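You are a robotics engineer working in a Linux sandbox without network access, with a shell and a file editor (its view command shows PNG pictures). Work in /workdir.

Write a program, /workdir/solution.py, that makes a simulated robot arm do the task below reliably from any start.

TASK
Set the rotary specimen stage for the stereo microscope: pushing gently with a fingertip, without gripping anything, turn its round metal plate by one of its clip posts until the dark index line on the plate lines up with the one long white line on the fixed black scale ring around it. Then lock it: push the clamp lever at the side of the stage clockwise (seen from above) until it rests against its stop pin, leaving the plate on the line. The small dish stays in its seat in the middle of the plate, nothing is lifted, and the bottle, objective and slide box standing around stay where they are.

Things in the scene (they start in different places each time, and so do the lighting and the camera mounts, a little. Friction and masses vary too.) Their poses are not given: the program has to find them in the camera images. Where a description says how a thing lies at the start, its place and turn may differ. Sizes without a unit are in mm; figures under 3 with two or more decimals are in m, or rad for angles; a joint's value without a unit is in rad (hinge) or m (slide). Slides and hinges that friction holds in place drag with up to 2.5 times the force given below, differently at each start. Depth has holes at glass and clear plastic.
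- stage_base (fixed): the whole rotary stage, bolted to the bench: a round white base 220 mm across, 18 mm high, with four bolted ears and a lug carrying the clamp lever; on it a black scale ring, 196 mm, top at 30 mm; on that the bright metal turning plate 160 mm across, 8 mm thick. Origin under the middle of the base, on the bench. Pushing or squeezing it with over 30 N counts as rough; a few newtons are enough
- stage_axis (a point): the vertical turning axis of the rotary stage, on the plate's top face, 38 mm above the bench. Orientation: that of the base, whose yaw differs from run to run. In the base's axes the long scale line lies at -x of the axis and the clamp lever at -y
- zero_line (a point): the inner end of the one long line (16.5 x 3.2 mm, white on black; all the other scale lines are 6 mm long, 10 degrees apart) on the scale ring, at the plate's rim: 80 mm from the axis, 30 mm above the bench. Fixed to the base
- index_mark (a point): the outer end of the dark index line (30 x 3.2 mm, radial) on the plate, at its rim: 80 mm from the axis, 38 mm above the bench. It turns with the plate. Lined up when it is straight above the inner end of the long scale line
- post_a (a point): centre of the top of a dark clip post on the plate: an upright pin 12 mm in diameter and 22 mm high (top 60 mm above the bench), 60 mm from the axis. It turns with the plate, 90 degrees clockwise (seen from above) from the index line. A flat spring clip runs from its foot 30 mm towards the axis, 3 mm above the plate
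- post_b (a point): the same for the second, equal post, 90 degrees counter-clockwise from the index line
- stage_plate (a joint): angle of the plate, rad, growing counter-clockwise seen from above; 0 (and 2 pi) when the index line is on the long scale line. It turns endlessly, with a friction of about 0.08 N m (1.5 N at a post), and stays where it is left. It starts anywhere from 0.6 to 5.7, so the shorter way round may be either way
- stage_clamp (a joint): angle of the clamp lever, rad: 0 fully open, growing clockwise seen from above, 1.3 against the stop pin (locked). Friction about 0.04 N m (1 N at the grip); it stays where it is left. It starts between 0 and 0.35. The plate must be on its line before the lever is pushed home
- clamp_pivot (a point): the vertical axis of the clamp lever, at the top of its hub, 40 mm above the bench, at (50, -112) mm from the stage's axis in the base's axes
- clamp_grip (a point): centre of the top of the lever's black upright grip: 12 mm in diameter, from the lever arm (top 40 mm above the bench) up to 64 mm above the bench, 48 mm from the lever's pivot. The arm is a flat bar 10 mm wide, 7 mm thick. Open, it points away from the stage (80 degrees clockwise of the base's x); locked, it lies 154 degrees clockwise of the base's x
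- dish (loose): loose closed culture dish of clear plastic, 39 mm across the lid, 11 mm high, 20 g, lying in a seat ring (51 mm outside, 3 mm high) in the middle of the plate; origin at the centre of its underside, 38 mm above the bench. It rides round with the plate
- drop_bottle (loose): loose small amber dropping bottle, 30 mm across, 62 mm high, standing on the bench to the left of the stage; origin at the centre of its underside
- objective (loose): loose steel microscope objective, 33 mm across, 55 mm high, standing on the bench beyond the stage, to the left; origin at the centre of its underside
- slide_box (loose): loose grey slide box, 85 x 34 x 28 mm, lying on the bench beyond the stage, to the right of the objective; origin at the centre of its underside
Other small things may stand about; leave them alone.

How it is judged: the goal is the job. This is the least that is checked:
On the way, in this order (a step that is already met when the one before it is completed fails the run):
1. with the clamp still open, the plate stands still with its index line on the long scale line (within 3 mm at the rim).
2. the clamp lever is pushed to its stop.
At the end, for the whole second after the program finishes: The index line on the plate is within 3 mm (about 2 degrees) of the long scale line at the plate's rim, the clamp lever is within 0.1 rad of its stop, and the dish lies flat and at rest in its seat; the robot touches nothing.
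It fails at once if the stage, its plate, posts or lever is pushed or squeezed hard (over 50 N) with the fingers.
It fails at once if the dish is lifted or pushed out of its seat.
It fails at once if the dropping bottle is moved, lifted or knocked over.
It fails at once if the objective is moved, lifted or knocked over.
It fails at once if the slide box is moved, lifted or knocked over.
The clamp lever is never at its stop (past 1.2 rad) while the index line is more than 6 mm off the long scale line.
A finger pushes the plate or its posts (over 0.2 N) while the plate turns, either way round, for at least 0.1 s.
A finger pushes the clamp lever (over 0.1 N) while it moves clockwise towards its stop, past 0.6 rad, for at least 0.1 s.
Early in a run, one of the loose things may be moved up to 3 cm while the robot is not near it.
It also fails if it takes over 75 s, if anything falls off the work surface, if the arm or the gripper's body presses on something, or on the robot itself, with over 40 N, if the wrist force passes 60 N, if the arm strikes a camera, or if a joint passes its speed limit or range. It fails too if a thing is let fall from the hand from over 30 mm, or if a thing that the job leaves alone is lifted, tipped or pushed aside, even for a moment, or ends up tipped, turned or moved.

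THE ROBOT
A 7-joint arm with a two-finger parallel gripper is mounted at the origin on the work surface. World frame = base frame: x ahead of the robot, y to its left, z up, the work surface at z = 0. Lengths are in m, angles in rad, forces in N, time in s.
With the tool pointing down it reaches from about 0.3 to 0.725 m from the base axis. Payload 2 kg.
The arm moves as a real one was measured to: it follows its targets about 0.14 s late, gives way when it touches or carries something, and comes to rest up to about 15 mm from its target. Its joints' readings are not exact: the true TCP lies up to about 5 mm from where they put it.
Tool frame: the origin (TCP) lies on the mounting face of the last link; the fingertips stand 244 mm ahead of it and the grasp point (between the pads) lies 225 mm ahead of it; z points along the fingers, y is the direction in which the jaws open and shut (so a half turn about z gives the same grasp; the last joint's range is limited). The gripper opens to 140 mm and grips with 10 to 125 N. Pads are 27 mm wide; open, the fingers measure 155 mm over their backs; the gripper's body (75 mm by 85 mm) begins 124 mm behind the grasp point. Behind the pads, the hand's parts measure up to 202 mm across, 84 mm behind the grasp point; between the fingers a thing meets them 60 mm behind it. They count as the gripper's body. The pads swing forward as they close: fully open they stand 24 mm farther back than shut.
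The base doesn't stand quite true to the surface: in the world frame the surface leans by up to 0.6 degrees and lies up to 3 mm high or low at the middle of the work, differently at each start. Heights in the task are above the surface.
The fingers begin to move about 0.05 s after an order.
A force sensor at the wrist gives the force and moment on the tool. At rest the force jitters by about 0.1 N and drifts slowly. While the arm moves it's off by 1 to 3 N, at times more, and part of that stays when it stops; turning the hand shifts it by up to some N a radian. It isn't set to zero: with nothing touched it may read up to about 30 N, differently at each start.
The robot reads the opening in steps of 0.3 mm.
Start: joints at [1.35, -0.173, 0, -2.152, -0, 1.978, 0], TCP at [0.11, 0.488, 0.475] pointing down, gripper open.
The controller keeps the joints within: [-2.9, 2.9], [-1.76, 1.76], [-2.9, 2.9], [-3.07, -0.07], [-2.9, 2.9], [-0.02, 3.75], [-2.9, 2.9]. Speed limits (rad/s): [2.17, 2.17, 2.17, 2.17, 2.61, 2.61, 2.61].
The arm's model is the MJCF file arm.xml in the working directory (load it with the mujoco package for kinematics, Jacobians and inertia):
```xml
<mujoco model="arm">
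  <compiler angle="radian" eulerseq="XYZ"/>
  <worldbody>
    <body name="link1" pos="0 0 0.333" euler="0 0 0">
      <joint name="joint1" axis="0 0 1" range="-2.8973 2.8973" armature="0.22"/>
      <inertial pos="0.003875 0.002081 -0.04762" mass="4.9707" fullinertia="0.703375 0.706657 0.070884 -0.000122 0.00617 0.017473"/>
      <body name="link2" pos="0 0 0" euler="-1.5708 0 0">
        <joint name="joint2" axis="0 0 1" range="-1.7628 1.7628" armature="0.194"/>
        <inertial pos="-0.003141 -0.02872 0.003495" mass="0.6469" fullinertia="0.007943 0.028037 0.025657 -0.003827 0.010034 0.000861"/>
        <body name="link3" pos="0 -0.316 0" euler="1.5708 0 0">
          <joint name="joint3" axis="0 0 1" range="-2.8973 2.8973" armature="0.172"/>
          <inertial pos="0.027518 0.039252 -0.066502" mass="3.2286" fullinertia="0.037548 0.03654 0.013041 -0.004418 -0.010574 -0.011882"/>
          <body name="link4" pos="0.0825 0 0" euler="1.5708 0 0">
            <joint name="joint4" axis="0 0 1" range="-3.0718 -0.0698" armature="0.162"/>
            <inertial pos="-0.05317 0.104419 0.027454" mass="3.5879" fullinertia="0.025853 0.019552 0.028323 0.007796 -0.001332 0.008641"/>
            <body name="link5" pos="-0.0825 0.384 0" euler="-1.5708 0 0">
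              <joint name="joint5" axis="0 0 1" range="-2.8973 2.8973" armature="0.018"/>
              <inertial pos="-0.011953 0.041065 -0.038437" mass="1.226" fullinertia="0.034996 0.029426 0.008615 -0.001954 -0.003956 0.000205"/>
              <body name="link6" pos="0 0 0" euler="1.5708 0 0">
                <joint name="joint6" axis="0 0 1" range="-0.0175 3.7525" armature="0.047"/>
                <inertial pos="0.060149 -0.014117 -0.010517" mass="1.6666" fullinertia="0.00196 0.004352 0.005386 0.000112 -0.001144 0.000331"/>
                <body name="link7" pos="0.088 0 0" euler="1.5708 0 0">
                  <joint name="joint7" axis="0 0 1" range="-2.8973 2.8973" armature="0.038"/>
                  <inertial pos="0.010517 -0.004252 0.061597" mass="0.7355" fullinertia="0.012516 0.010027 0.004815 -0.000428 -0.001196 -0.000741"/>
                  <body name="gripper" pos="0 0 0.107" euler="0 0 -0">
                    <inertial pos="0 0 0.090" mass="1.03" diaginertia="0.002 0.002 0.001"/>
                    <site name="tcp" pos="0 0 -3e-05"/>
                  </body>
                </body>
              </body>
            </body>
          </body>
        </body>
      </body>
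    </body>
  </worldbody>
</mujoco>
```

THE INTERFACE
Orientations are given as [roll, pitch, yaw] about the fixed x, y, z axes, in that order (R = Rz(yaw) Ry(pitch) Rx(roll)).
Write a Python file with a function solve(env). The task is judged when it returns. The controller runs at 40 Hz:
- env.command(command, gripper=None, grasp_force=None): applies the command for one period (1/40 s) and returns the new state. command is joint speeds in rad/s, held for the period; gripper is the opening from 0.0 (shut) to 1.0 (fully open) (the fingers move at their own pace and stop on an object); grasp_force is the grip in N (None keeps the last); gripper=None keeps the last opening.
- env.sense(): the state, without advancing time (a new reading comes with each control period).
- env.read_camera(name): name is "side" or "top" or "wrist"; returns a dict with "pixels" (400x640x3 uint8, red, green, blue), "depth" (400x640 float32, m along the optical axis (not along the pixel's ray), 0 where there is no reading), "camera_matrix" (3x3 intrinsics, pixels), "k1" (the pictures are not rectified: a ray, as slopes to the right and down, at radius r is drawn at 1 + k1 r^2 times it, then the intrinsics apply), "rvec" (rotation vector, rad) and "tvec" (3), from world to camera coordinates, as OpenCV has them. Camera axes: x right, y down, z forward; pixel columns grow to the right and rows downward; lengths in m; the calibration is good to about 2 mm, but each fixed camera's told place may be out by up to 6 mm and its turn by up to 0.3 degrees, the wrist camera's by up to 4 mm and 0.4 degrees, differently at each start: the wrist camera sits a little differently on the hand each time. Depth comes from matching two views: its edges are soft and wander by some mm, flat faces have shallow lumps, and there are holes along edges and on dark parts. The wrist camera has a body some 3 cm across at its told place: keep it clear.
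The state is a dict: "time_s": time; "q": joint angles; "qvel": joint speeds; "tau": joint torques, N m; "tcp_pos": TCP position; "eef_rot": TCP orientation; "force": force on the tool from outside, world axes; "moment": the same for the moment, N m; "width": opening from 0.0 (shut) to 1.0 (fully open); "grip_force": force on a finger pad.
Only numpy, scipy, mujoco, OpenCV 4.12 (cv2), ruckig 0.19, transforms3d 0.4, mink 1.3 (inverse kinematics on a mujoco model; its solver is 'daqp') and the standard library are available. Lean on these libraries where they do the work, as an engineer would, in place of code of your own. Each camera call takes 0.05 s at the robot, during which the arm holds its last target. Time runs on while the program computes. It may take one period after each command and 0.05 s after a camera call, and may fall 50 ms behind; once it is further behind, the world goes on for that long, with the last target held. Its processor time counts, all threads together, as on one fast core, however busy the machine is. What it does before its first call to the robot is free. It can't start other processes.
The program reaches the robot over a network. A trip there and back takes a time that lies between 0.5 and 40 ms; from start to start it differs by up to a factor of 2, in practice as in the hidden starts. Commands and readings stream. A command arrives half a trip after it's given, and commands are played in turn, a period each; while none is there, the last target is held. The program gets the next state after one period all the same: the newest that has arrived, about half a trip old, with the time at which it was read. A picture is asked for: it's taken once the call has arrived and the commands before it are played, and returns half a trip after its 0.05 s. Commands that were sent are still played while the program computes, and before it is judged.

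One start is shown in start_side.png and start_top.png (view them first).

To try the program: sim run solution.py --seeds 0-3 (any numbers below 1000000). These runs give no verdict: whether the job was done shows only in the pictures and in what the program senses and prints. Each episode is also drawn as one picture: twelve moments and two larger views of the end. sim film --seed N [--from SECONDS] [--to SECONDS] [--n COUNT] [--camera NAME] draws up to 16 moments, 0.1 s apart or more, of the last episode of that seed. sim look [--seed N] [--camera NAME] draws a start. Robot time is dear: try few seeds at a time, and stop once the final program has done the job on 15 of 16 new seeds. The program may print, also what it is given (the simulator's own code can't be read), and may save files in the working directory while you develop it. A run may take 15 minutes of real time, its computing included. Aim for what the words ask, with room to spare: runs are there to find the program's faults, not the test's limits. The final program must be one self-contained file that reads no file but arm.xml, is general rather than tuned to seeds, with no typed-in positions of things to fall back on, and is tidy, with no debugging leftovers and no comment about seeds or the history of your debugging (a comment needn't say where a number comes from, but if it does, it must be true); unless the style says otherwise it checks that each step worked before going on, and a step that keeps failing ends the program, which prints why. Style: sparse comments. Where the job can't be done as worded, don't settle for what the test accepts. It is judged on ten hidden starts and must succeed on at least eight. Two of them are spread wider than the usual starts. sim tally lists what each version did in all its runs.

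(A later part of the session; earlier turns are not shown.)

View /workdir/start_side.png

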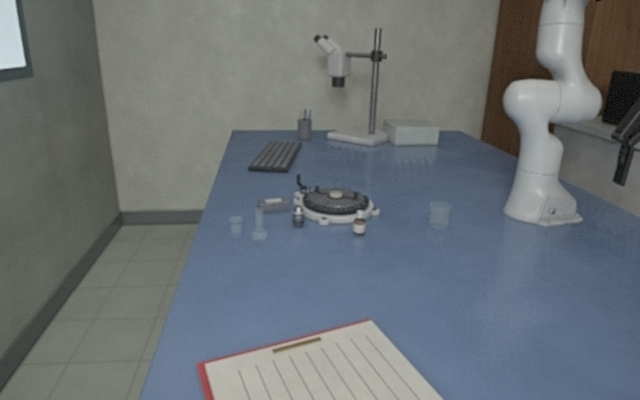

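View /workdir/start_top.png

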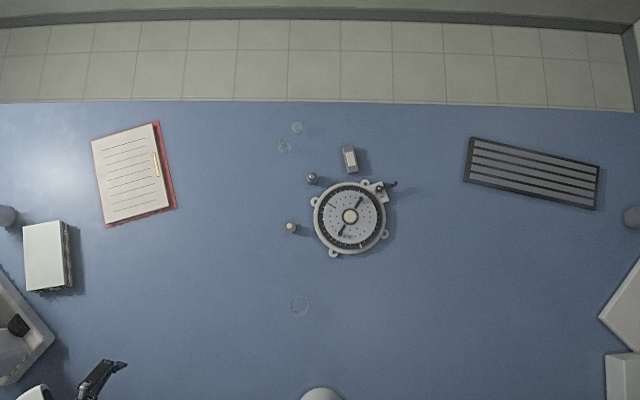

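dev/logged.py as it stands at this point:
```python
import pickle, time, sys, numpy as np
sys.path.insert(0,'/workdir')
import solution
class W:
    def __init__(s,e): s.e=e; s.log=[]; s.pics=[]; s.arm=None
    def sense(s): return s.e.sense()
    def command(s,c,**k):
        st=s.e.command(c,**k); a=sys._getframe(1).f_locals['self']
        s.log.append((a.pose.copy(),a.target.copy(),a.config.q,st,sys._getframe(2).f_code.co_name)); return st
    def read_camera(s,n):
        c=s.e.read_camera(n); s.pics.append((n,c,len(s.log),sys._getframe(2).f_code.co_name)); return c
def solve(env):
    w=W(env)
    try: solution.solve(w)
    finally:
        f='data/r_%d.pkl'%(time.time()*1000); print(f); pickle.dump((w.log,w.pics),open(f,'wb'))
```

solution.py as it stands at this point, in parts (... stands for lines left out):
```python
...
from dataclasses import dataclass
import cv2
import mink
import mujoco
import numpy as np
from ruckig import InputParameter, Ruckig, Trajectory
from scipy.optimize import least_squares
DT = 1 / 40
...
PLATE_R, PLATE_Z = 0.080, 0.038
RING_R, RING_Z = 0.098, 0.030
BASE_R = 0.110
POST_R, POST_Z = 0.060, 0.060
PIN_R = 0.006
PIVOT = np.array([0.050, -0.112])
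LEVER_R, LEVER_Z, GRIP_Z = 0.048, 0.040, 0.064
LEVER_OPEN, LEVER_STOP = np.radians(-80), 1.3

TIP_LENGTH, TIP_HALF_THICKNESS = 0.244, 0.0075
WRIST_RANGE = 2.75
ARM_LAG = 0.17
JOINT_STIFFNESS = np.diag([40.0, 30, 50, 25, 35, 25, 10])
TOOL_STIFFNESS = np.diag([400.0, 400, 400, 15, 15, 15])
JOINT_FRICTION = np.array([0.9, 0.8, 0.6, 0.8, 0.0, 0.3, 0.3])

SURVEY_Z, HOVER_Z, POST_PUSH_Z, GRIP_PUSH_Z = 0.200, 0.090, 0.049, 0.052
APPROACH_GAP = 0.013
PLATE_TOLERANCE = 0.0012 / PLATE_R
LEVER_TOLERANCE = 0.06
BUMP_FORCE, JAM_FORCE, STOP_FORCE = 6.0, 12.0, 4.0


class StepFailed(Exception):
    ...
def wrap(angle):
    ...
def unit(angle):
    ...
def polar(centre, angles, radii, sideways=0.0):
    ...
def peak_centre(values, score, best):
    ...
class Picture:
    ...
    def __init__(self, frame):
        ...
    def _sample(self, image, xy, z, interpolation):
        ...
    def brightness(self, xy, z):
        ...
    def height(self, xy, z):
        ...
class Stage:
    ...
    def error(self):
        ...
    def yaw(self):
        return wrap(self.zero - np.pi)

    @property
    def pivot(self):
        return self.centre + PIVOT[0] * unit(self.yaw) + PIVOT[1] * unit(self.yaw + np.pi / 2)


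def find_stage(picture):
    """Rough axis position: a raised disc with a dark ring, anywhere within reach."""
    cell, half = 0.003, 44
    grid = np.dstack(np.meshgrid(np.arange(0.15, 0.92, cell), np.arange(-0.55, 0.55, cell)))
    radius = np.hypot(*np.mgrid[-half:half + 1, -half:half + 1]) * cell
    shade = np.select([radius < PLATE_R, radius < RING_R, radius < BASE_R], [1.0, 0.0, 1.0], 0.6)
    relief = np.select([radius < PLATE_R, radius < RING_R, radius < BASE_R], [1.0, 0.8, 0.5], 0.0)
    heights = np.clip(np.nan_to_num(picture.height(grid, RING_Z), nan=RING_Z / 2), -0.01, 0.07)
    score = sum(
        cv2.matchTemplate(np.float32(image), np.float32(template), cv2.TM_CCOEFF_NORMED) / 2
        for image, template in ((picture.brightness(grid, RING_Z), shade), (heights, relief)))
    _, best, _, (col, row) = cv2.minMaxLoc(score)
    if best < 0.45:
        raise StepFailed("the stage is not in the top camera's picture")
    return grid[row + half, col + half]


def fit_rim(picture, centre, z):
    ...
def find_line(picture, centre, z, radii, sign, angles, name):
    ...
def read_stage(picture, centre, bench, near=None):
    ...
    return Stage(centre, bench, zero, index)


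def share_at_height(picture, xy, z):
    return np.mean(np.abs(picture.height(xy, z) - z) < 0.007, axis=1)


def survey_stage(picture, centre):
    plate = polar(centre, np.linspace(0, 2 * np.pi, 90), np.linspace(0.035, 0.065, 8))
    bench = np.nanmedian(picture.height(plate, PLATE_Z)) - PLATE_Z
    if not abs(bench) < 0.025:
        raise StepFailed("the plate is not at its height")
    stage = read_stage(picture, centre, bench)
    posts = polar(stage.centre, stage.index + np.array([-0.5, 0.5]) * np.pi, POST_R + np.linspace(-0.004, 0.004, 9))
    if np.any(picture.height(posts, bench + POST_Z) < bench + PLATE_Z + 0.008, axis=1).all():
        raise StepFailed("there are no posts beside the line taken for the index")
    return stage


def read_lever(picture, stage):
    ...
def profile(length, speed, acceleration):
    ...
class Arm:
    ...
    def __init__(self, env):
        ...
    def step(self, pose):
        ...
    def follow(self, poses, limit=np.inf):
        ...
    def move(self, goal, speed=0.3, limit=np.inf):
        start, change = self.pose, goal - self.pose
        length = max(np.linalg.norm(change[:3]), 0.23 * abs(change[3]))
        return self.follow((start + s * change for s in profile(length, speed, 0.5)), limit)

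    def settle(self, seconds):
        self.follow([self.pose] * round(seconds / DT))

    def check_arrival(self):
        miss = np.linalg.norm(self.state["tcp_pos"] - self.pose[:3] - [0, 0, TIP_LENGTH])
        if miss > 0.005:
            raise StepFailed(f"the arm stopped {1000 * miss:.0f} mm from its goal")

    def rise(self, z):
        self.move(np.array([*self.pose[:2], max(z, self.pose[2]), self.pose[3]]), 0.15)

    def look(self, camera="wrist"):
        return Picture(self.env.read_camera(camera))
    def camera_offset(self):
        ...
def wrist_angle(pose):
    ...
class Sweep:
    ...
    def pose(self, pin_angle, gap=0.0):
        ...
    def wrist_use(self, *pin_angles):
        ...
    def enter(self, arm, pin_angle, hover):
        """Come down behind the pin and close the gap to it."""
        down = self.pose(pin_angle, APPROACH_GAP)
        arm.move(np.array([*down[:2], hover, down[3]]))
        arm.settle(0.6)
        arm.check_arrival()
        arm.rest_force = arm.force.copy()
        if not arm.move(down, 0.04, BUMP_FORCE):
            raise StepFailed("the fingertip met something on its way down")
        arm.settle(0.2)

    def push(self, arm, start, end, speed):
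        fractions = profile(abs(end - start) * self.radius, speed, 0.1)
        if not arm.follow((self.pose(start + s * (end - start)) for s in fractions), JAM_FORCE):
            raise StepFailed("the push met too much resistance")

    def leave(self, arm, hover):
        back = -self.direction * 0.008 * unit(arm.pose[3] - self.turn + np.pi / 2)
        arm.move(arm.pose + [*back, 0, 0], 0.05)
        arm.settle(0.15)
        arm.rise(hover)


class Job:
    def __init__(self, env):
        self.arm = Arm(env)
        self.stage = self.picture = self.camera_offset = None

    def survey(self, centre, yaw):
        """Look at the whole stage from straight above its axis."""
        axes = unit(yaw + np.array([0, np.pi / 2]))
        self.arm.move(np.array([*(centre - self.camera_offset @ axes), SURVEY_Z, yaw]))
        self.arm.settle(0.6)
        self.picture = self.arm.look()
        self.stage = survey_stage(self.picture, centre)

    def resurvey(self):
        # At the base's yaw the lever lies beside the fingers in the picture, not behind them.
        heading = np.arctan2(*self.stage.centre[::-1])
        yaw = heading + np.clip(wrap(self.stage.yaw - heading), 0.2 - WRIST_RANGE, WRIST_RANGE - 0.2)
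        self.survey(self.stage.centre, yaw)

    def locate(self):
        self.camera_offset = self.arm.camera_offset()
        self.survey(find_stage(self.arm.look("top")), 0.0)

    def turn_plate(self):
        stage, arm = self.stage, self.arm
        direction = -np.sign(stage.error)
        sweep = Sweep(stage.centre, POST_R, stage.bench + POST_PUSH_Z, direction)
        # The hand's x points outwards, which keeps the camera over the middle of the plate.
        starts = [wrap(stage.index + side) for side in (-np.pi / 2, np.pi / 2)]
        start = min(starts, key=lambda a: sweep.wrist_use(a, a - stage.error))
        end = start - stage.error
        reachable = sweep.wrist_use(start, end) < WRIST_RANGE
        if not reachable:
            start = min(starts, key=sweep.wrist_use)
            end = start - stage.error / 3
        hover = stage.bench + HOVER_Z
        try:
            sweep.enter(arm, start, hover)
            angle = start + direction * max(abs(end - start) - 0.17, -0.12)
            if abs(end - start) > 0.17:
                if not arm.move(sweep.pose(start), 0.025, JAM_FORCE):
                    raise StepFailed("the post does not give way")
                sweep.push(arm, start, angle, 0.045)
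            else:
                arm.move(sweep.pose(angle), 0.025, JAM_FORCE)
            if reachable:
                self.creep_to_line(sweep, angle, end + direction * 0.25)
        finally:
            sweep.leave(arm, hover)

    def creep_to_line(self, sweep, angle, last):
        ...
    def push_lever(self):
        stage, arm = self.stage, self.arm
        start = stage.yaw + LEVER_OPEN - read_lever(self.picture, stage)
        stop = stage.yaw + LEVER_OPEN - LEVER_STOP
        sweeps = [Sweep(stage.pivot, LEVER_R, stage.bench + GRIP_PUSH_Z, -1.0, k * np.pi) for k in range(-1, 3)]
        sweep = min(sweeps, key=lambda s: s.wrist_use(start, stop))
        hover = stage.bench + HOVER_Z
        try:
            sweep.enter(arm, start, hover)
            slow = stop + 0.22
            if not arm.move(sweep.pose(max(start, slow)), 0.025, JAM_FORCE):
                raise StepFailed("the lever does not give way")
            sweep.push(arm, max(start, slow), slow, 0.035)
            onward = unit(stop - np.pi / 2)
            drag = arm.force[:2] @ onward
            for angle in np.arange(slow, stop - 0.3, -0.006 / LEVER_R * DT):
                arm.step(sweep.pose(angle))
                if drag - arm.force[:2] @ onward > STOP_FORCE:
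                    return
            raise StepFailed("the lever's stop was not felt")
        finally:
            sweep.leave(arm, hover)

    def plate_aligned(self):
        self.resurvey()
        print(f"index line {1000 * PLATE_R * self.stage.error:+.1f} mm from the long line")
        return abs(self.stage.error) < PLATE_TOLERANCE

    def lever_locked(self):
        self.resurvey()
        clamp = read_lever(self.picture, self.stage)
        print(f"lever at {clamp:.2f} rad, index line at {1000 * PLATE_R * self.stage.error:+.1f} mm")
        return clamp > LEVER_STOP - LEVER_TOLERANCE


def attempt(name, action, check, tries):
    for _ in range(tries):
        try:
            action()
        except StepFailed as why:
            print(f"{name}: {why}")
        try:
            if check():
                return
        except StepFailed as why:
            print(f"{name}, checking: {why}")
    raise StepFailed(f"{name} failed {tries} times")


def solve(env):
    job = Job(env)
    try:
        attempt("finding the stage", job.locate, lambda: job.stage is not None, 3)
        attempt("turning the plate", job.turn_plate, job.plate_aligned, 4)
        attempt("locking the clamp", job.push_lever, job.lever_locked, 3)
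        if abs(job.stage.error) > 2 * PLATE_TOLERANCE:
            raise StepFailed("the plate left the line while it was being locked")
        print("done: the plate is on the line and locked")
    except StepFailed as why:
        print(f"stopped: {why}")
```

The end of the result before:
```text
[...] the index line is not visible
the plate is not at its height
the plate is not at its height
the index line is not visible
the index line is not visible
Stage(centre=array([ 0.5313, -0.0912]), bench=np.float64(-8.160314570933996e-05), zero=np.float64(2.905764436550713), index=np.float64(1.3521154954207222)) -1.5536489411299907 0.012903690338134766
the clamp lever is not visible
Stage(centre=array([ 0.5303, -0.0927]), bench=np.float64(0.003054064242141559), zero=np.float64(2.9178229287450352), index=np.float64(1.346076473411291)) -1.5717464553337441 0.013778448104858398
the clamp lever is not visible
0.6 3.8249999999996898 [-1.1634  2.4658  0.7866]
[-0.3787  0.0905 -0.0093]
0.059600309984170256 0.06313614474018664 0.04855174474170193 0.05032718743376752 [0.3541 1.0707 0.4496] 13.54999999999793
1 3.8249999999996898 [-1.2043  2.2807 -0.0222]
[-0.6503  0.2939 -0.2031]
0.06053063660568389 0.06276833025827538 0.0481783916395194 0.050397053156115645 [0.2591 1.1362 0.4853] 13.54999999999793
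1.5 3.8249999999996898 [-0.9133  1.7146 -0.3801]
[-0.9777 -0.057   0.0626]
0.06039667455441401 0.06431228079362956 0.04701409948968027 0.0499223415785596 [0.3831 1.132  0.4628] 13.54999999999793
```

```bash
cd /workdir; cat > dev/an.py <<'E'
import pickle,glob,sys,numpy as np,cv2
sys.path.insert(0,'.'); from solution import *
from scipy.spatial.transform import Rotation as Rot
np.set_printoptions(precision=1,suppress=True,linewidth=170)
log,pics=pickle.load(open(sys.argv[1],'rb'))
F0=log[0][3]['force']
st=None; ims=[]
ev={}
for n,c,i,fn in pics:
    P=Picture(c)
    try:
        if n=='top': ce=find_stage(P); s='top %s'%(ce*1e3)
        elif fn=='survey':
            ims.append(c['pixels']); st=survey_stage(P,ce); ce=st.centre; s='survey %s bench %.1f yaw %.3f err %.2f'%(ce*1e3,st.bench*1e3,st.yaw,st.error*80); s+=' lever %.3f'%read_lever(P,st)
        elif fn=='creep_to_line':
            r=read_stage(P,st.centre,st.bench,st.zero); s='creep %s err %.2f'%(r.centre*1e3,r.error*80); last=c['pixels']
        else: s=fn
    except StepFailed as e: s+=str(e)
    ev.setdefault(i,[]).append(s)
for i,(p,t,q,s,fn) in enumerate(log):
    for e in ev.get(i,[]): print('    ',e)
    tip=s['tcp_pos']+Rot.from_euler('xyz',s['eef_rot']).as_matrix()[:,2]*.244
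    if i%int(sys.argv[2])==0: print('%.2f'%s['time_s'],fn,p[:3]*1e3,'%.2f'%p[3],'e',(tip-p[:3])*1e3,'F',s['force']-F0)
ims=(ims[:1]+[last]+ims[-2:])
cv2.imwrite('pics/a.png',np.vstack([np.hstack(ims[:2]),np.hstack(ims[2:])])[...,::-1])
E
sim run dev/logged.py --seeds 0; python dev/an.py $(ls data/r_*|tail -1) 8
```

```text
seed 0: ran (31.28 s, 0.09 s of it while the program computed)
  peaks (forces smoothed over 0.04 s; joint_speed as a share of its limit): {'wrist_N': 5.81, 'joint_speed': 0.58}
  printed:
    index line -0.1 mm from the long line
    lever at 1.34 rad, index line at -0.3 mm
    done: the plate is on the line and locked
    data/r_1799213737200.pkl
seed 0 drawn, picture: /workdir/pics/film_2_0.png
1 run
     camera_offset
     top [540. -91.]
0.12 follow [110.2 487.9 231.1] 1.35 e [-0.1  0.  -0. ] F [0. 0. 0.]
0.33 follow [113.9 483.7 230.8] 1.34 e [-3.5  3.3 -0.7] F [-0.6  0.3  0. ]
0.53 follow [129.9 465.6 229.8] 1.30 e [-10.8  15.3  -2.7] F [-0.9  1.1 -1.3]
0.72 follow [159.2 432.5 228. ] 1.22 e [-17.7  25.4  -1.6] F [-1.4 -0.1 -0.3]
0.93 follow [198.  388.7 225.6] 1.11 e [-23.8  30.9   1.5] F [-0.5  0.1 -1. ]
1.12 follow [237.7 343.8 223.1] 1.00 e [-25.8  30.2   2.2] F [-0.   0.5 -0.1]
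1.32 follow [277.4 298.9 220.7] 0.90 e [-27.2  33.2   1.5] F [-0.8  0.3 -0.4]
1.52 follow [317.1 254.  218.2] 0.79 e [-27.6  34.7   1. ] F [-0.6  0.5  0.3]
1.73 follow [356.9 209.1 215.7] 0.68 e [-27.9  35.4   3.2] F [ 1.1  0.8 -0.3]
1.93 follow [396.6 164.2 213.2] 0.58 e [-31.   35.    3.1] F [ 1.4  0.  -0.2]
2.12 follow [436.3 119.3 210.8] 0.47 e [-30.9  37.    2.7] F [-0.4  0.1  0.2]
2.33 follow [476.   74.4 208.3] 0.36 e [-29.6  38.2   2.1] F [0.9 0.6 0.4]
2.52 follow [515.8  29.5 205.8] 0.25 e [-30.1  38.7   2.3] F [-0.6 -0.8 -0.2]
2.73 follow [555.  -14.9 203.4] 0.15 e [-29.4  38.4   2.9] F [ 1.3  0.2 -1.6]
2.92 follow [586.2 -50.1 201.4] 0.06 e [-23.2  31.4   1.7] F [ 2.4 -1.5 -0.3]
3.12 follow [604.3 -70.5 200.3] 0.01 e [-13.2  21.1  -0.5] F [ 1.5 -1.2 -0.6]
3.33 follow [609.5 -76.4 200. ] 0.00 e [-4.1 11.5 -0.5] F [ 1.8 -1.9 -0.4]
3.52 follow [609.6 -76.5 200. ] 0.00 e [-1.3  8.   0.2] F [ 1.  -0.6 -0.6]
3.73 follow [609.6 -76.5 200. ] 0.00 e [-1.5  6.9  0.2] F [ 0.2 -0.7 -0.1]
3.92 follow [609.6 -76.5 200. ] 0.00 e [-1.9  3.6  0.2] F [ 0.5 -0.9 -0.3]
     survey [532.6 -91.9] bench 0.0 yaw -0.232 err -124.07 lever 0.332
4.17 follow [609.4 -76.9 199.1] -0.00 e [-1.8  3.1  1. ] F [ 0.6 -0.6 -0. ]
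4.38 follow [606.6 -83.  186.6] -0.03 e [ 2.4  5.5 11.4] F [ 0.5 -0.1  0.8]
4.58 follow [600.2 -97.6 157. ] -0.08 e [ 7.6  9.8 21.4] F [ 1.1 -0.3  0.2]
4.78 follow [ 592.3 -115.3  120.9] -0.15 e [ 6.9 11.1 21.8] F [ 0.1 -1.8 -0. ]
4.97 follow [ 587.1 -127.    97. ] -0.20 e [ 3.9  7.1 14.5] F [ 0.7 -2.  -1. ]
5.17 follow [ 585.6 -130.4   90.1] -0.21 e [1.8 3.5 6.2] F [ 0.3 -2.2 -1. ]
5.38 follow [ 585.6 -130.4   90. ] -0.21 e [1.2 3.  4.5] F [ 0.8 -0.7 -0.3]
5.58 follow [ 585.6 -130.4   90. ] -0.21 e [1.1 2.9 4.4] F [ 0.8 -1.  -0.2]
5.78 follow [ 585.6 -130.4   90. ] -0.21 e [0.6 1.8 3.3] F [ 0.9 -1.3  0.3]
5.97 follow [ 585.6 -130.4   89. ] -0.21 e [0.3 1.  2.8] F [ 0.9 -1.2  0.4]
6.17 follow [ 585.6 -130.4   81.6] -0.21 e [0.  0.9 5.1] F [ 0.5 -1.1  0.6]
6.38 follow [ 585.6 -130.4   73.6] -0.21 e [-0.1  0.6  4.7] F [ 1.1 -1.  -0.4]
6.58 follow [ 585.6 -130.4   65.6] -0.21 e [0.3 0.3 5.3] F [ 0.4 -1.3 -0.2]
6.78 follow [ 585.6 -130.4   57.6] -0.21 e [0.1 0.3 6. ] F [ 0.6 -1.4 -0.1]
6.97 follow [ 585.6 -130.4   50.1] -0.21 e [0.  0.2 5.5] F [ 0.7 -1.   0.1]
7.17 follow [ 585.6 -130.4   49. ] -0.21 e [-0.3  0.2  0.7] F [ 0.3 -0.7 -0.7]
7.38 follow [ 585.6 -130.4   49. ] -0.21 e [-0.4  0.1  0.5] F [ 1.2 -1.  -0.3]
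7.58 follow [ 586.5 -126.5   49. ] -0.21 e [-1.2 -3.7  0.5] F [ 0.9 -1.  -0.2]
7.78 follow [ 587.5 -121.7   49. ] -0.21 e [-1.6 -5.5  0.6] F [ 0.7 -1.1 -0. ]
7.97 follow [ 588.4 -117.8   49. ] -0.21 e [-0.9 -2.3  0.6] F [ 0.3 -1.  -0.3]
8.18 follow [ 588.5 -117.5   49. ] -0.21 e [-0.7 -1.3  0.6] F [ 0.6 -1.4 -0. ]
8.38 follow [ 589.6 -114.9   49. ] -0.16 e [-1.8 -3.8  0.6] F [ 1.  -3.5 -0.9]
8.57 follow [ 591.8 -108.3   49. ] -0.05 e [-2.9 -8.5  0.5] F [ 0.5 -4.7 -0.6]
8.78 follow [593.6 -99.3  49. ] 0.10 e [-1.8 -7.7  0.6] F [ 1.6 -3.9  0.2]
8.97 follow [594.  -90.1  49. ] 0.25 e [-0.6 -6.9  0.5] F [-0.9 -4.3  1.8]
9.18 follow [593.1 -80.9  49. ] 0.40 e [ 1.7 -8.4 -0.2] F [-0.4 -4.   1.3]
9.38 follow [590.8 -72.   49. ] 0.55 e [ 4.4 -7.9 -1.4] F [ 0.2 -3.6  1.4]
9.57 follow [587.1 -63.5  49. ] 0.70 e [ 5.6 -7.1 -1.5] F [ 1.2 -3.4  0.2]
9.78 follow [582.3 -55.7  49. ] 0.85 e [ 6.5 -6.4 -1.4] F [ 1.5 -2.8 -0.4]
9.97 follow [576.4 -48.7  49. ] 1.00 e [ 7.1 -5.4 -1.4] F [ 0.9 -2.  -1.3]
10.18 follow [571.1 -44.   49. ] 1.11 e [ 6.3 -3.3 -1.4] F [ 2.2 -1.1 -1.8]
10.38 follow [568.7 -42.1  49. ] 1.16 e [ 3.5 -0.7 -1.3] F [ 2.6 -0.9 -2.6]
10.57 follow [568.5 -42.   49. ] 1.17 e [ 1.9  0.4 -1.1] F [ 1.6 -0.3 -1.7]
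     creep [530.9 -91.5] err -16.35
10.82 follow [568.  -41.6  49. ] 1.18 e [ 2.4  0.1 -1.1] F [ 1.9 -0.5 -1.7]
     creep [530.8 -91.5] err -16.39
     creep [530.8 -91.5] err -15.25
11.12 follow [565.9 -40.2  49. ] 1.22 e [ 2.2 -0.1 -0.3] F [ 2.7 -0.3 -2.7]
     creep [530.8 -91.5] err -12.31
     creep [530.7 -91.5] err -10.02
11.43 follow [563.8 -38.9  49. ] 1.26 e [1.3 0.3 0. ] F [ 3.   0.5 -2.9]
     creep [530.7 -91.5] err -8.65
     creep [530.6 -91.5] err -7.49
11.73 follow [562.  -37.9  49. ] 1.29 e [1.4 0.3 0. ] F [ 3.4  0.3 -2.4]
     creep [530.6 -91.6] err -6.09
     creep [530.6 -91.6] err -4.78
12.03 follow [560.7 -37.2  49. ] 1.32 e [0.9 0.5 0. ] F [ 3.   0.5 -2.7]
     creep [530.6 -91.6] err -3.71
     creep [530.5 -91.6] err -2.98
12.33 follow [559.8 -36.7  49. ] 1.33 e [0.7 0.6 0. ] F [ 3.1  1.5 -2.1]
     creep [530.5 -91.6] err -2.34
     creep [530.5 -91.6] err -1.90
12.63 follow [559.3 -36.5  49. ] 1.34 e [0.5 0.6 0.2] F [ 2.8  1.3 -1.8]
     creep [530.5 -91.6] err -1.49
     creep [530.5 -91.6] err -1.21
12.93 follow [559.  -36.3  49. ] 1.35 e [0.3 0.5 0.3] F [ 2.9  1.7 -2.1]
     creep [530.5 -91.7] err -0.97
     creep [530.4 -91.7] err -1.03
13.23 follow [558.7 -36.2  49. ] 1.35 e [0.5 0.4 0.3] F [ 3.2  1.7 -2.1]
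     creep [530.4 -91.7] err -0.81
     creep [530.4 -91.7] err -0.48
13.53 follow [558.4 -36.1  49. ] 1.36 e [0.4 0.5 0.3] F [ 3.1  2.  -2.1]
     creep [530.4 -91.7] err -0.36
     creep [530.4 -91.7] err -0.13
13.84 follow [558.2 -36.   49. ] 1.36 e [0.3 0.5 0.3] F [ 3.1  1.9 -1.9]
14.04 follow [563.1 -37.   49. ] 1.36 e [-4.5  1.5  0.4] F [ 1.9  1.1 -1.5]
14.24 follow [566.  -37.6  49. ] 1.36 e [-7.4  0.8  2.4] F [-0.3  0.1 -0. ]
14.44 follow [566.  -37.6  49.1] 1.36 e [-6.6 -0.2  3. ] F [ 0.   0.1 -0.2]
14.64 follow [566.  -37.6  56.5] 1.36 e [-4.8 -0.3 -3.4] F [-0.4 -0.1 -0.7]
14.84 follow [566.  -37.6  76.7] 1.36 e [ -0.4  -0.6 -15.4] F [-0.4  0.2 -1.2]
15.04 follow [566.  -37.6  89.3] 1.36 e [  2.7  -0.8 -10. ] F [-0.5 -0.1  0.1]
15.24 follow [566.  -37.7  90.1] 1.36 e [ 2.4 -0.7  1.1] F [0.4 0.3 1. ]
15.44 follow [567.  -39.1  92.9] 1.32 e [-0.1  0.8 -2.5] F [-0.2  0.1 -0.1]
15.64 follow [570.  -43.6 101.7] 1.19 e [ -3.4   3.8 -10.2] F [ 0.5 -0.1 -0.9]
15.84 follow [575.  -51.1 116.4] 0.98 e [ -4.6   5.2 -12.2] F [ 0.5  0.8 -0.6]
16.04 follow [581.1 -60.2 134.2] 0.72 e [ -4.9   6.2 -11.7] F [ 0.9 -0.8  0.3]
16.24 follow [587.3 -69.4 152.2] 0.46 e [ -5.4   6.8 -13. ] F [ 1.  -0.8 -0.7]
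16.44 follow [593.4 -78.5 170.2] 0.20 e [ -5.8   7.  -12.8] F [-0.6 -1.5 -0.3]
16.64 follow [598.8 -86.6 185.9] -0.03 e [ -5.7   6.3 -10. ] F [ 0.9 -0.5  0.5]
16.84 follow [602.2 -91.6 195.8] -0.17 e [-3.5  4.2 -7.3] F [ 1.6 -0.9  0.1]
17.04 follow [603.5 -93.6 199.8] -0.23 e [-1.1  2.1 -5. ] F [ 0.6 -1.6  0.7]
17.24 follow [603.6 -93.7 200. ] -0.23 e [ 0.1  1.2 -2.6] F [ 0.9 -1.2  0.2]
17.44 follow [603.6 -93.7 200. ] -0.23 e [ 0.1  1.1 -2.5] F [ 0.6 -1.3 -0.6]
17.64 follow [603.6 -93.7 200. ] -0.23 e [ 0.1  0.7 -2.5] F [ 0.8 -1.2 -0.5]
     survey [532.5 -92.2] bench 0.1 yaw -0.233 err -0.11 lever 0.322
17.89 follow [603.6 -93.9 199.9] -0.23 e [ 0.5  0.6 -1.5] F [ 0.6 -0.6 -0. ]
18.09 follow [602.4 -98.9 196.7] -0.19 e [1.4 3.6 1.8] F [ 0.4 -1.   0.1]
18.29 follow [ 598.7 -114.4  186.9] -0.06 e [ 2.7 10.6  9.3] F [ 1.3 -0.6  0.8]
18.49 follow [ 592.5 -140.3  170.5] 0.15 e [ 4.6 16.5 12.1] F [ 0.7 -0.5  0.2]
18.69 follow [ 584.9 -171.9  150.5] 0.41 e [ 5.1 19.8 12.9] F [ 0.6 -0.3 -0.5]
18.89 follow [ 577.3 -203.6  130.3] 0.67 e [ 5.3 21.1 14.5] F [1.1 0.  0.1]
19.09 follow [ 570.1 -233.8  111.2] 0.92 e [ 5.2 21.6 14.4] F [-0.3 -0.9 -1. ]
19.29 follow [ 565.  -254.9   97.8] 1.09 e [ 3.8 15.4  9.9] F [-0.6 -0.9 -0.6]
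19.49 follow [ 562.5 -265.5   91.1] 1.18 e [2.1 9.8 5.5] F [ 0.4 -0.6 -0.6]
19.69 follow [ 562.1 -267.1   90.1] 1.19 e [1.4 5.2 3.1] F [ 0.1 -0.4 -0.5]
19.89 follow [ 562.1 -267.1   90.1] 1.19 e [1.3 5.  3. ] F [-0.1  0.2 -0.1]
20.09 follow [ 562.1 -267.1   90.1] 1.19 e [0.9 4.3 2.9] F [ 0.3  0.3 -0.1]
20.29 follow [ 562.1 -267.1   90.1] 1.19 e [-0.2  2.3  2. ] F [ 0.  -0.  -0.1]
20.49 follow [ 562.1 -267.1   86.7] 1.19 e [1.2 1.  3.4] F [-0.2  0.1 -0. ]
20.69 follow [ 562.1 -267.1   78.7] 1.19 e [1.6 0.5 4.7] F [ 0.7  0.1 -0. ]
20.89 follow [ 562.1 -267.1   70.7] 1.19 e [0.8 0.1 4.4] F [ 0.1 -0.4 -0.2]
21.09 follow [ 562.1 -267.1   62.7] 1.19 e [0.6 0.  5.8] F [ 0.6 -0.  -0. ]
21.29 follow [ 562.1 -267.1   54.8] 1.19 e [0.3 0.1 6. ] F [ 0.2  0.7 -0.3]
21.49 follow [ 562.1 -267.1   52.1] 1.19 e [ 0.1 -0.   1.4] F [-0.1  0.2 -0.6]
21.69 follow [ 562.1 -267.1   52.1] 1.19 e [-0.2 -0.   0.4] F [0.1 0.2 0.3]
21.89 follow [ 559.6 -266.1   52.1] 1.19 e [ 2.7 -1.5  0.5] F [ 0.   0.1 -0.1]
22.09 follow [ 555.  -264.2   52.1] 1.19 e [ 4.8 -3.6 -1.7] F [ 0.2 -0.2 -0. ]
22.29 follow [ 550.6 -262.5   52.1] 1.19 e [ 4.1 -2.5 -1.4] F [ 0.   0.1 -0.3]
22.49 follow [ 550.  -262.3   52.1] 1.19 e [ 0.8 -0.7  0.7] F [-0.3  0.3 -0. ]
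22.69 follow [ 548.  -262.    52.1] 1.15 e [ 2.2 -0.7 -0.2] F [ 0.1 -0.   0.2]
22.89 follow [ 542.3 -260.8   52.1] 1.03 e [ 7.3 -2.1 -0.6] F [ 2.5 -0.4 -0.6]
23.09 follow [ 535.5 -258.4   52.1] 0.89 e [ 8.3 -3.5 -0.5] F [ 1.7 -1.9 -1.2]
23.29 follow [ 529.  -255.    52.1] 0.74 e [ 6.1 -3.6 -0.5] F [ 1.8 -2.  -1. ]
23.49 follow [ 523.2 -250.8   52.1] 0.60 e [ 4.7 -3.8 -0.5] F [ 1.9 -1.3 -1.4]
23.69 follow [ 518.9 -246.7   52.1] 0.48 e [ 3.  -3.2 -0.5] F [ 0.1 -2.7 -1.3]
23.89 follow [ 517.5 -245.1   52.1] 0.43 e [ 0.5 -0.6 -0.5] F [ 1.6 -2.  -2. ]
24.09 push_lever [ 517.1 -244.7   52.1] 0.42 e [ 0.1 -0.3 -0.5] F [ 1.7 -1.6 -1.7]
24.29 push_lever [ 516.3 -243.7   52.1] 0.40 e [ 0.6 -1.1 -0.5] F [ 1.9 -2.5 -1.8]
24.49 push_lever [ 515.6 -242.8   52.1] 0.37 e [ 0.3 -0.7 -0.4] F [ 1.5 -2.3 -2. ]
24.69 push_lever [ 514.8 -241.8   52.1] 0.35 e [ 0.2 -0.6 -0.4] F [ 1.4 -2.  -2.1]
24.89 push_lever [ 514.1 -240.7   52.1] 0.32 e [ 0.3 -0.8 -0.4] F [ 1.7 -2.1 -2.4]
25.09 push_lever [ 513.4 -239.7   52.1] 0.30 e [ 0.3 -0.8 -0.4] F [ 1.7 -2.1 -2.7]
25.29 push_lever [ 512.8 -238.6   52.1] 0.27 e [ 0.2 -0.8 -0.3] F [ 1.6 -2.5 -1.8]
25.49 push_lever [ 512.1 -237.6   52.1] 0.25 e [ 0.2 -0.9  0.1] F [ 1.9 -2.1 -2. ]
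25.69 push_lever [ 511.5 -236.5   52.1] 0.22 e [ 0.2 -0.9  0.1] F [ 1.  -2.5 -1.5]
25.89 push_lever [ 510.9 -235.4   52.1] 0.20 e [ 0.3 -1.   0.1] F [ 1.3 -3.  -2.1]
26.09 push_lever [ 510.4 -234.3   52.1] 0.17 e [ 0.6 -2.1  0.1] F [ 1.5 -3.8 -1.9]
26.29 push_lever [ 509.9 -233.1   52.1] 0.15 e [ 0.9 -3.2  0.1] F [ 1.7 -4.7 -2.7]
26.49 follow [ 509.6 -232.6   52.1] 0.13 e [ 1.  -3.6  0.1] F [ 2.  -5.8 -2.5]
26.69 follow [ 510.3 -238.3   52.1] 0.13 e [0.2 1.9 0.1] F [ 2.4 -4.6 -2.7]
26.89 follow [ 510.6 -240.3   52.1] 0.13 e [-0.6  3.7  0.9] F [ 1.6 -2.  -1.1]
27.09 follow [ 510.6 -240.3   52.3] 0.13 e [-0.7  3.7  0.8] F [ 1.7 -2.2 -1.2]
27.29 follow [ 510.6 -240.3   61.7] 0.13 e [-1.3  3.4 -7.2] F [ 1.2 -1.1 -1.5]
27.49 follow [ 510.6 -240.3   81.2] 0.13 e [ -0.8   2.5 -14. ] F [ 1.  -0.1  0. ]
27.69 follow [ 510.6 -240.3   90. ] 0.13 e [-0.1  1.3 -1.9] F [ 0.9 -0.9  0.4]
27.89 follow [ 511.  -239.7   90.6] 0.13 e [-1.1  0.4  1.4] F [ 0.8 -0.8 -0.1]
28.09 follow [ 517.5 -229.5   98.3] 0.11 e [-7.4 -7.9 -6.2] F [ 0.6 -1.2 -0.7]
28.29 follow [ 532.9 -205.2  116.5] 0.04 e [-12.8 -17.7 -16.3] F [-0.3 -1.4 -0.7]
28.49 follow [ 556.5 -168.1  144.4] -0.05 e [-15.  -23.4 -20.2] F [ 0.2 -1.7 -1.1]
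28.69 follow [ 580.3 -130.6  172.5] -0.14 e [-15.4 -23.3 -18.8] F [ 1.1 -0.8  0.1]
28.89 follow [ 596.2 -105.6  191.3] -0.20 e [-13.1 -16.6 -10.7] F [ 0.8 -0.6  0.8]
29.09 follow [603.  -94.9 199.4] -0.23 e [ -7.  -10.1  -6.1] F [ 1.5 -0.8  0.6]
29.29 follow [603.5 -94.1 200. ] -0.23 e [-1.2 -5.6 -5.1] F [ 1.5 -1.1 -0.1]
29.49 follow [603.5 -94.1 200. ] -0.23 e [-0.9 -5.8 -4.7] F [ 0.5 -0.9 -0.2]
29.69 follow [603.5 -94.1 200. ] -0.23 e [-0.1 -3.7 -3.1] F [ 0.7 -1.2 -0.5]
```

View /workdir/pics/a.png

View /workdir/pics/film_2_0.png

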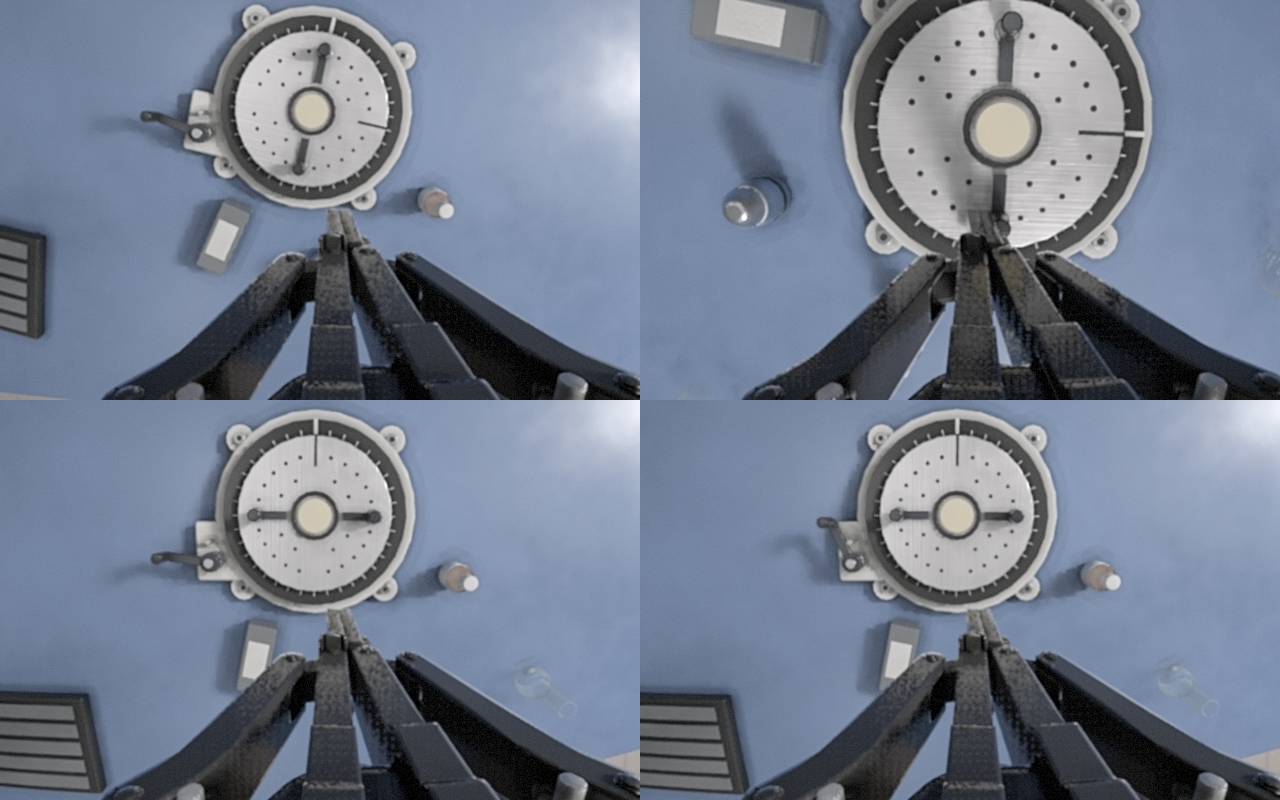

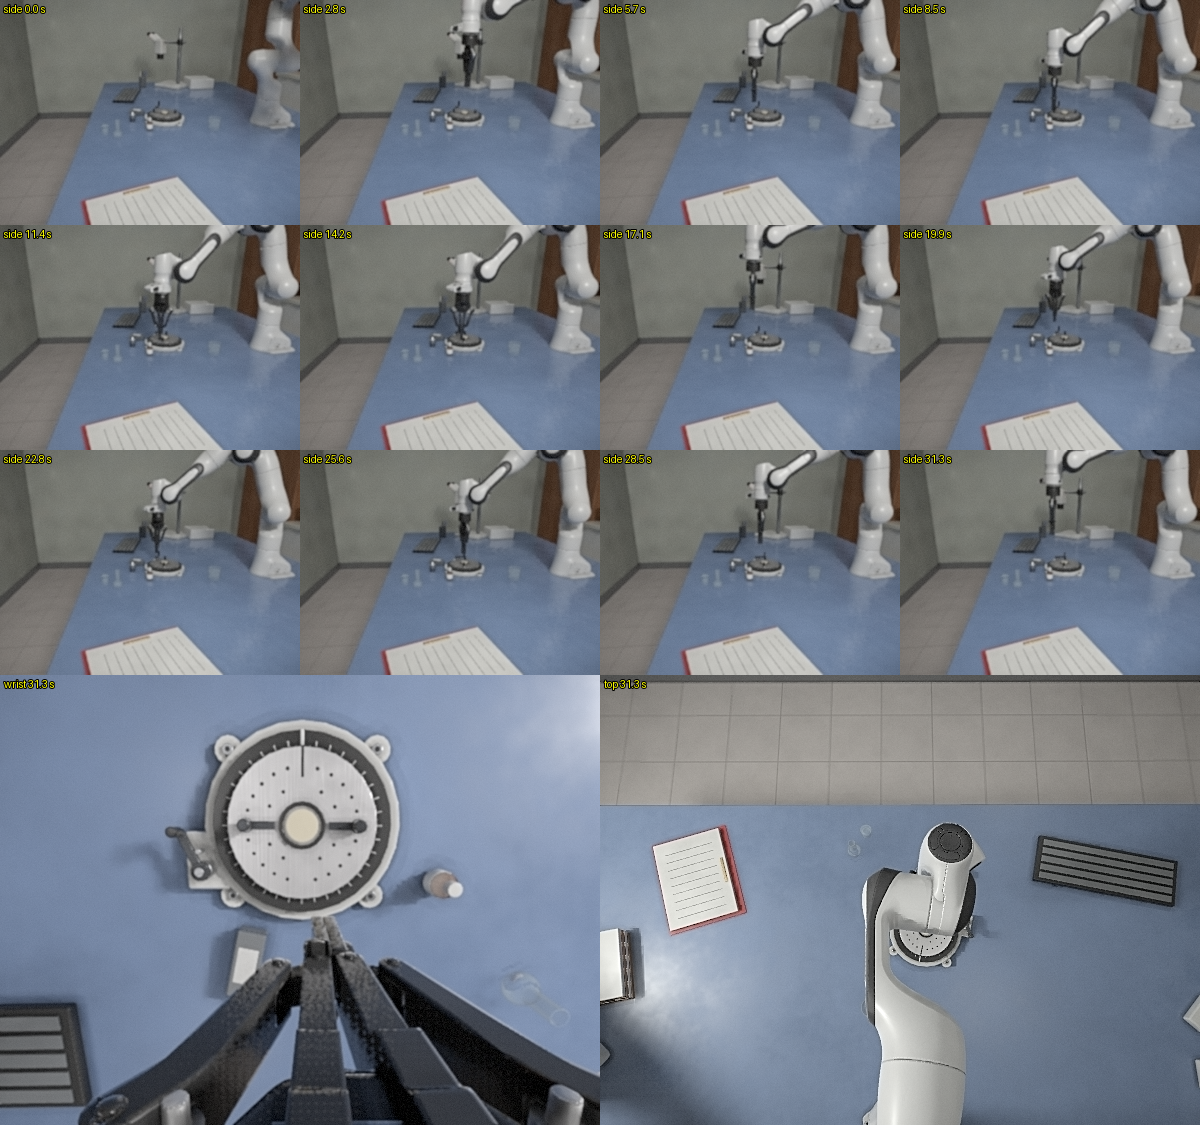

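```bash
cd /workdir; python - <<'E'
s=open('solution.py').read()
def rep(a,b):
    global s
    assert s.count(a)==1,a
    s=s.replace(a,b)
rep("ARM_LAG = 0.17","ARM_LAG = 0.14")
rep("= 0.200, 0.090","= 0.220, 0.090")
rep("WRIST_RANGE = 2.75\n","WRIST_RANGE = 2.75\nWORKSPACE_MIDDLE, WORKSPACE_SPAN = np.array([0.5, 0.0]), np.array([0.25, 0.4])\n")
rep('''def find_stage(picture):
    """Rough axis position: a raised disc with a dark ring, anywhere within reach."""
    cell, half = 0.003, 44
    grid = np.dstack(np.meshgrid(np.arange(0.15, 0.92, cell), np.arange(-0.55, 0.55, cell)))
''','''def find_stage(picture, middle, span):
    """Rough axis position: a raised disc with a dark ring, within `span` of `middle`."""
    cell, half = 0.003, 42
    low, high = middle - span - half * cell, middle + span + half * cell
    grid = np.dstack(np.meshgrid(np.arange(low[0], high[0], cell), np.arange(low[1], high[1], cell)))
''')
rep("the stage is not in the top camera's picture","the stage is not in the picture")
rep('''def survey_stage(picture, centre):
''','''def survey_stage(picture, guess):
    centre = find_stage(picture, guess, 0.04)
''')
rep('''    def check_arrival(self):
        miss = np.linalg.norm(self.state["tcp_pos"] - self.pose[:3] - [0, 0, TIP_LENGTH])
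        if miss > 0.005:
            raise StepFailed(f"the arm stopped {1000 * miss:.0f} mm from its goal")
''','''    def arrive(self):
        self.settle(0.4)
        for _ in range(16):
            self.settle(0.1)
            miss = np.linalg.norm(self.state["tcp_pos"] - self.pose[:3] - [0, 0, TIP_LENGTH])
            if miss < 0.002:
                return
        if miss > 0.005:
            raise StepFailed(f"the arm stopped {1000 * miss:.0f} mm from its goal")
''')
rep('''        """Come down behind the pin and close the gap to it."""''','''        """Come down a little behind the pin."""''')
rep('''        arm.settle(0.6)
        arm.check_arrival()
''','''        arm.arrive()
''')
rep('''    def push(self, arm, start, end, speed):
        fractions = profile(abs(end - start) * self.radius, speed, 0.1)
        if not arm.follow((self.pose(start + s * (end - start)) for s in fractions), JAM_FORCE):
            raise StepFailed("the push met too much resistance")
''','''    def push(self, arm, start, end, speed):
        """Close the gap to the pin at `start` and take it to `end`, or stop at `end` if that comes first."""
        if self.direction * (end - start) < 0:
            start = end
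        arc = (self.pose(start + s * (end - start)) for s in profile(abs(end - start) * self.radius, speed, 0.1))
        if not (arm.move(self.pose(start), 0.025, JAM_FORCE) and arm.follow(arc, JAM_FORCE)):
            raise StepFailed("the push met too much resistance")
''')
rep('''0.008 * unit(arm.pose[3] - self.turn + np.pi / 2)
        arm.move(arm.pose + [*back, 0, 0], 0.05)
        arm.settle(0.15)''','''0.014 * unit(arm.pose[3] - self.turn + np.pi / 2)
        arm.move(arm.pose + [*back, 0, 0], 0.05)
        arm.settle(0.4)''')
a=s.index("class Job:"); b=s.index("    def turn_plate")
s=s[:a]+'''class Job:
    def __init__(self, env):
        self.arm = Arm(env)
        self.camera_offset = self.arm.camera_offset()
        self.stage = self.clamp = None

    def survey(self, centre, yaw, with_lever=False):
        """Look at the whole stage from above its axis; if that fails, again from a little aside."""
        for shift in ([0.0, 0.0], [0.0, 0.035], [0.0, -0.035]):
            axes = unit(yaw + np.array([0, np.pi / 2]))
            self.arm.move(np.array([*(centre + (shift - self.camera_offset) @ axes), SURVEY_Z, yaw]))
            self.arm.settle(0.7)
            picture = self.arm.look()
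            try:
                self.stage = survey_stage(picture, centre)
                self.clamp = read_lever(picture, self.stage) if with_lever else None
                return
            except StepFailed as why:
                print(f"looking at the stage: {why}")
        raise StepFailed("the stage could not be measured from three views")

    def locate(self):
        self.survey(find_stage(self.arm.look("top"), WORKSPACE_MIDDLE, WORKSPACE_SPAN), 0.0)

    def inspect(self):
        # At the base's yaw the lever lies beside the fingers in the picture, not behind them.
        heading = np.arctan2(*self.stage.centre[::-1])
        yaw = heading + np.clip(wrap(self.stage.yaw - heading), 0.2 - WRIST_RANGE, WRIST_RANGE - 0.2)
        self.survey(self.stage.centre, yaw, with_lever=True)
        print(f"index line {1000 * PLATE_R * self.stage.error:+.1f} mm off, lever at {self.clamp:.2f} rad")

'''+s[b:]
rep('''            angle = start + direction * max(abs(end - start) - 0.17, -0.12)
            if abs(end - start) > 0.17:
                if not arm.move(sweep.pose(start), 0.025, JAM_FORCE):
                    raise StepFailed("the post does not give way")
                sweep.push(arm, start, angle, 0.045)
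            else:
                arm.move(sweep.pose(angle), 0.025, JAM_FORCE)
            if reachable:
                self.creep_to_line(sweep, angle, end + direction * 0.25)
''','''            slow = end - direction * 0.17
            sweep.push(arm, start, slow, 0.045)
            if reachable:
                self.creep_to_line(sweep, slow, end + direction * 0.25)
''')
rep("LEVER_OPEN - read_lever(self.picture, stage)","LEVER_OPEN - self.clamp")
rep('''            if not arm.move(sweep.pose(max(start, slow)), 0.025, JAM_FORCE):
                raise StepFailed("the lever does not give way")
            sweep.push(arm, max(start, slow), slow, 0.035)
''','''            sweep.push(arm, start, slow, 0.035)
''')
a=s.index("    def plate_aligned")
s=s[:a]+'''    def plate_aligned(self):
        self.inspect()
        return abs(self.stage.error) < PLATE_TOLERANCE

    def lever_locked(self):
        self.inspect()
        if abs(self.stage.error) > 2 * PLATE_TOLERANCE:
            raise StepFailed("the plate left the line while the lever was pushed")
        return self.clamp > LEVER_STOP - LEVER_TOLERANCE


def attempt(name, action, worked, tries):
    for _ in range(tries):
        try:
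            action()
        except StepFailed as why:
            print(f"{name}: {why}")
        if worked():
            return
    raise StepFailed(f"{name} failed {tries} times")


def solve(env):
    job = Job(env)
    try:
        job.locate()
        attempt("turning the plate", job.turn_plate, job.plate_aligned, 4)
        attempt("locking the clamp", job.push_lever, job.lever_locked, 3)
        print("done: the plate is on the line and locked")
    except StepFailed as why:
        print(f"stopped: {why}")
'''
open('solution.py','w').write(s)
E
sed -i "s/ce=find_stage(P)/ce=find_stage(P,WORKSPACE_MIDDLE,WORKSPACE_SPAN)/" dev/an.py
cat > dev/lev.py <<'E'
import pickle,glob,sys,numpy as np,cv2
sys.path.insert(0,'.'); from solution import *
log,pics=pickle.load(open(sys.argv[1],'rb'))
ce=find_stage(Picture(pics[1][1]),WORKSPACE_MIDDLE,WORKSPACE_SPAN); rows=[]
for n,c,i,fn in [p for p in pics if p[3]=='survey'][-2:]:
    P=Picture(c); st=survey_stage(P,ce); a=read_lever(P,st); print(a)
    u,v=np.meshgrid(np.arange(-.07,.04,.00025),np.arange(.03,-.07,-.00025))
    g=st.pivot+u[...,None]*unit(st.yaw)+v[...,None]*unit(st.yaw+np.pi/2); r=[]
    for im in (P.brightness(g,st.bench+.04),np.nan_to_num(P.height(g,st.bench+.04)-st.bench)*3600,P.brightness(g,st.bench+.064)):
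        im=cv2.cvtColor(np.clip(im,0,255).astype('u1'),cv2.COLOR_GRAY2BGR)
        for b,col in((a,(0,0,255)),(1.3,(0,255,0))):
            e=unit(LEVER_OPEN-b)*192; cv2.line(im,(280,120),(int(280+e[0]),int(120-e[1])),col)
        r.append(im)
    rows.append(np.hstack(r))
cv2.imwrite('pics/a.png',np.vstack(rows))
E
python dev/lev.py $(ls data/r_*|tail -1)
```

View /workdir/pics/a.png

```text
0.32230984862642553
1.3364924218991658
```

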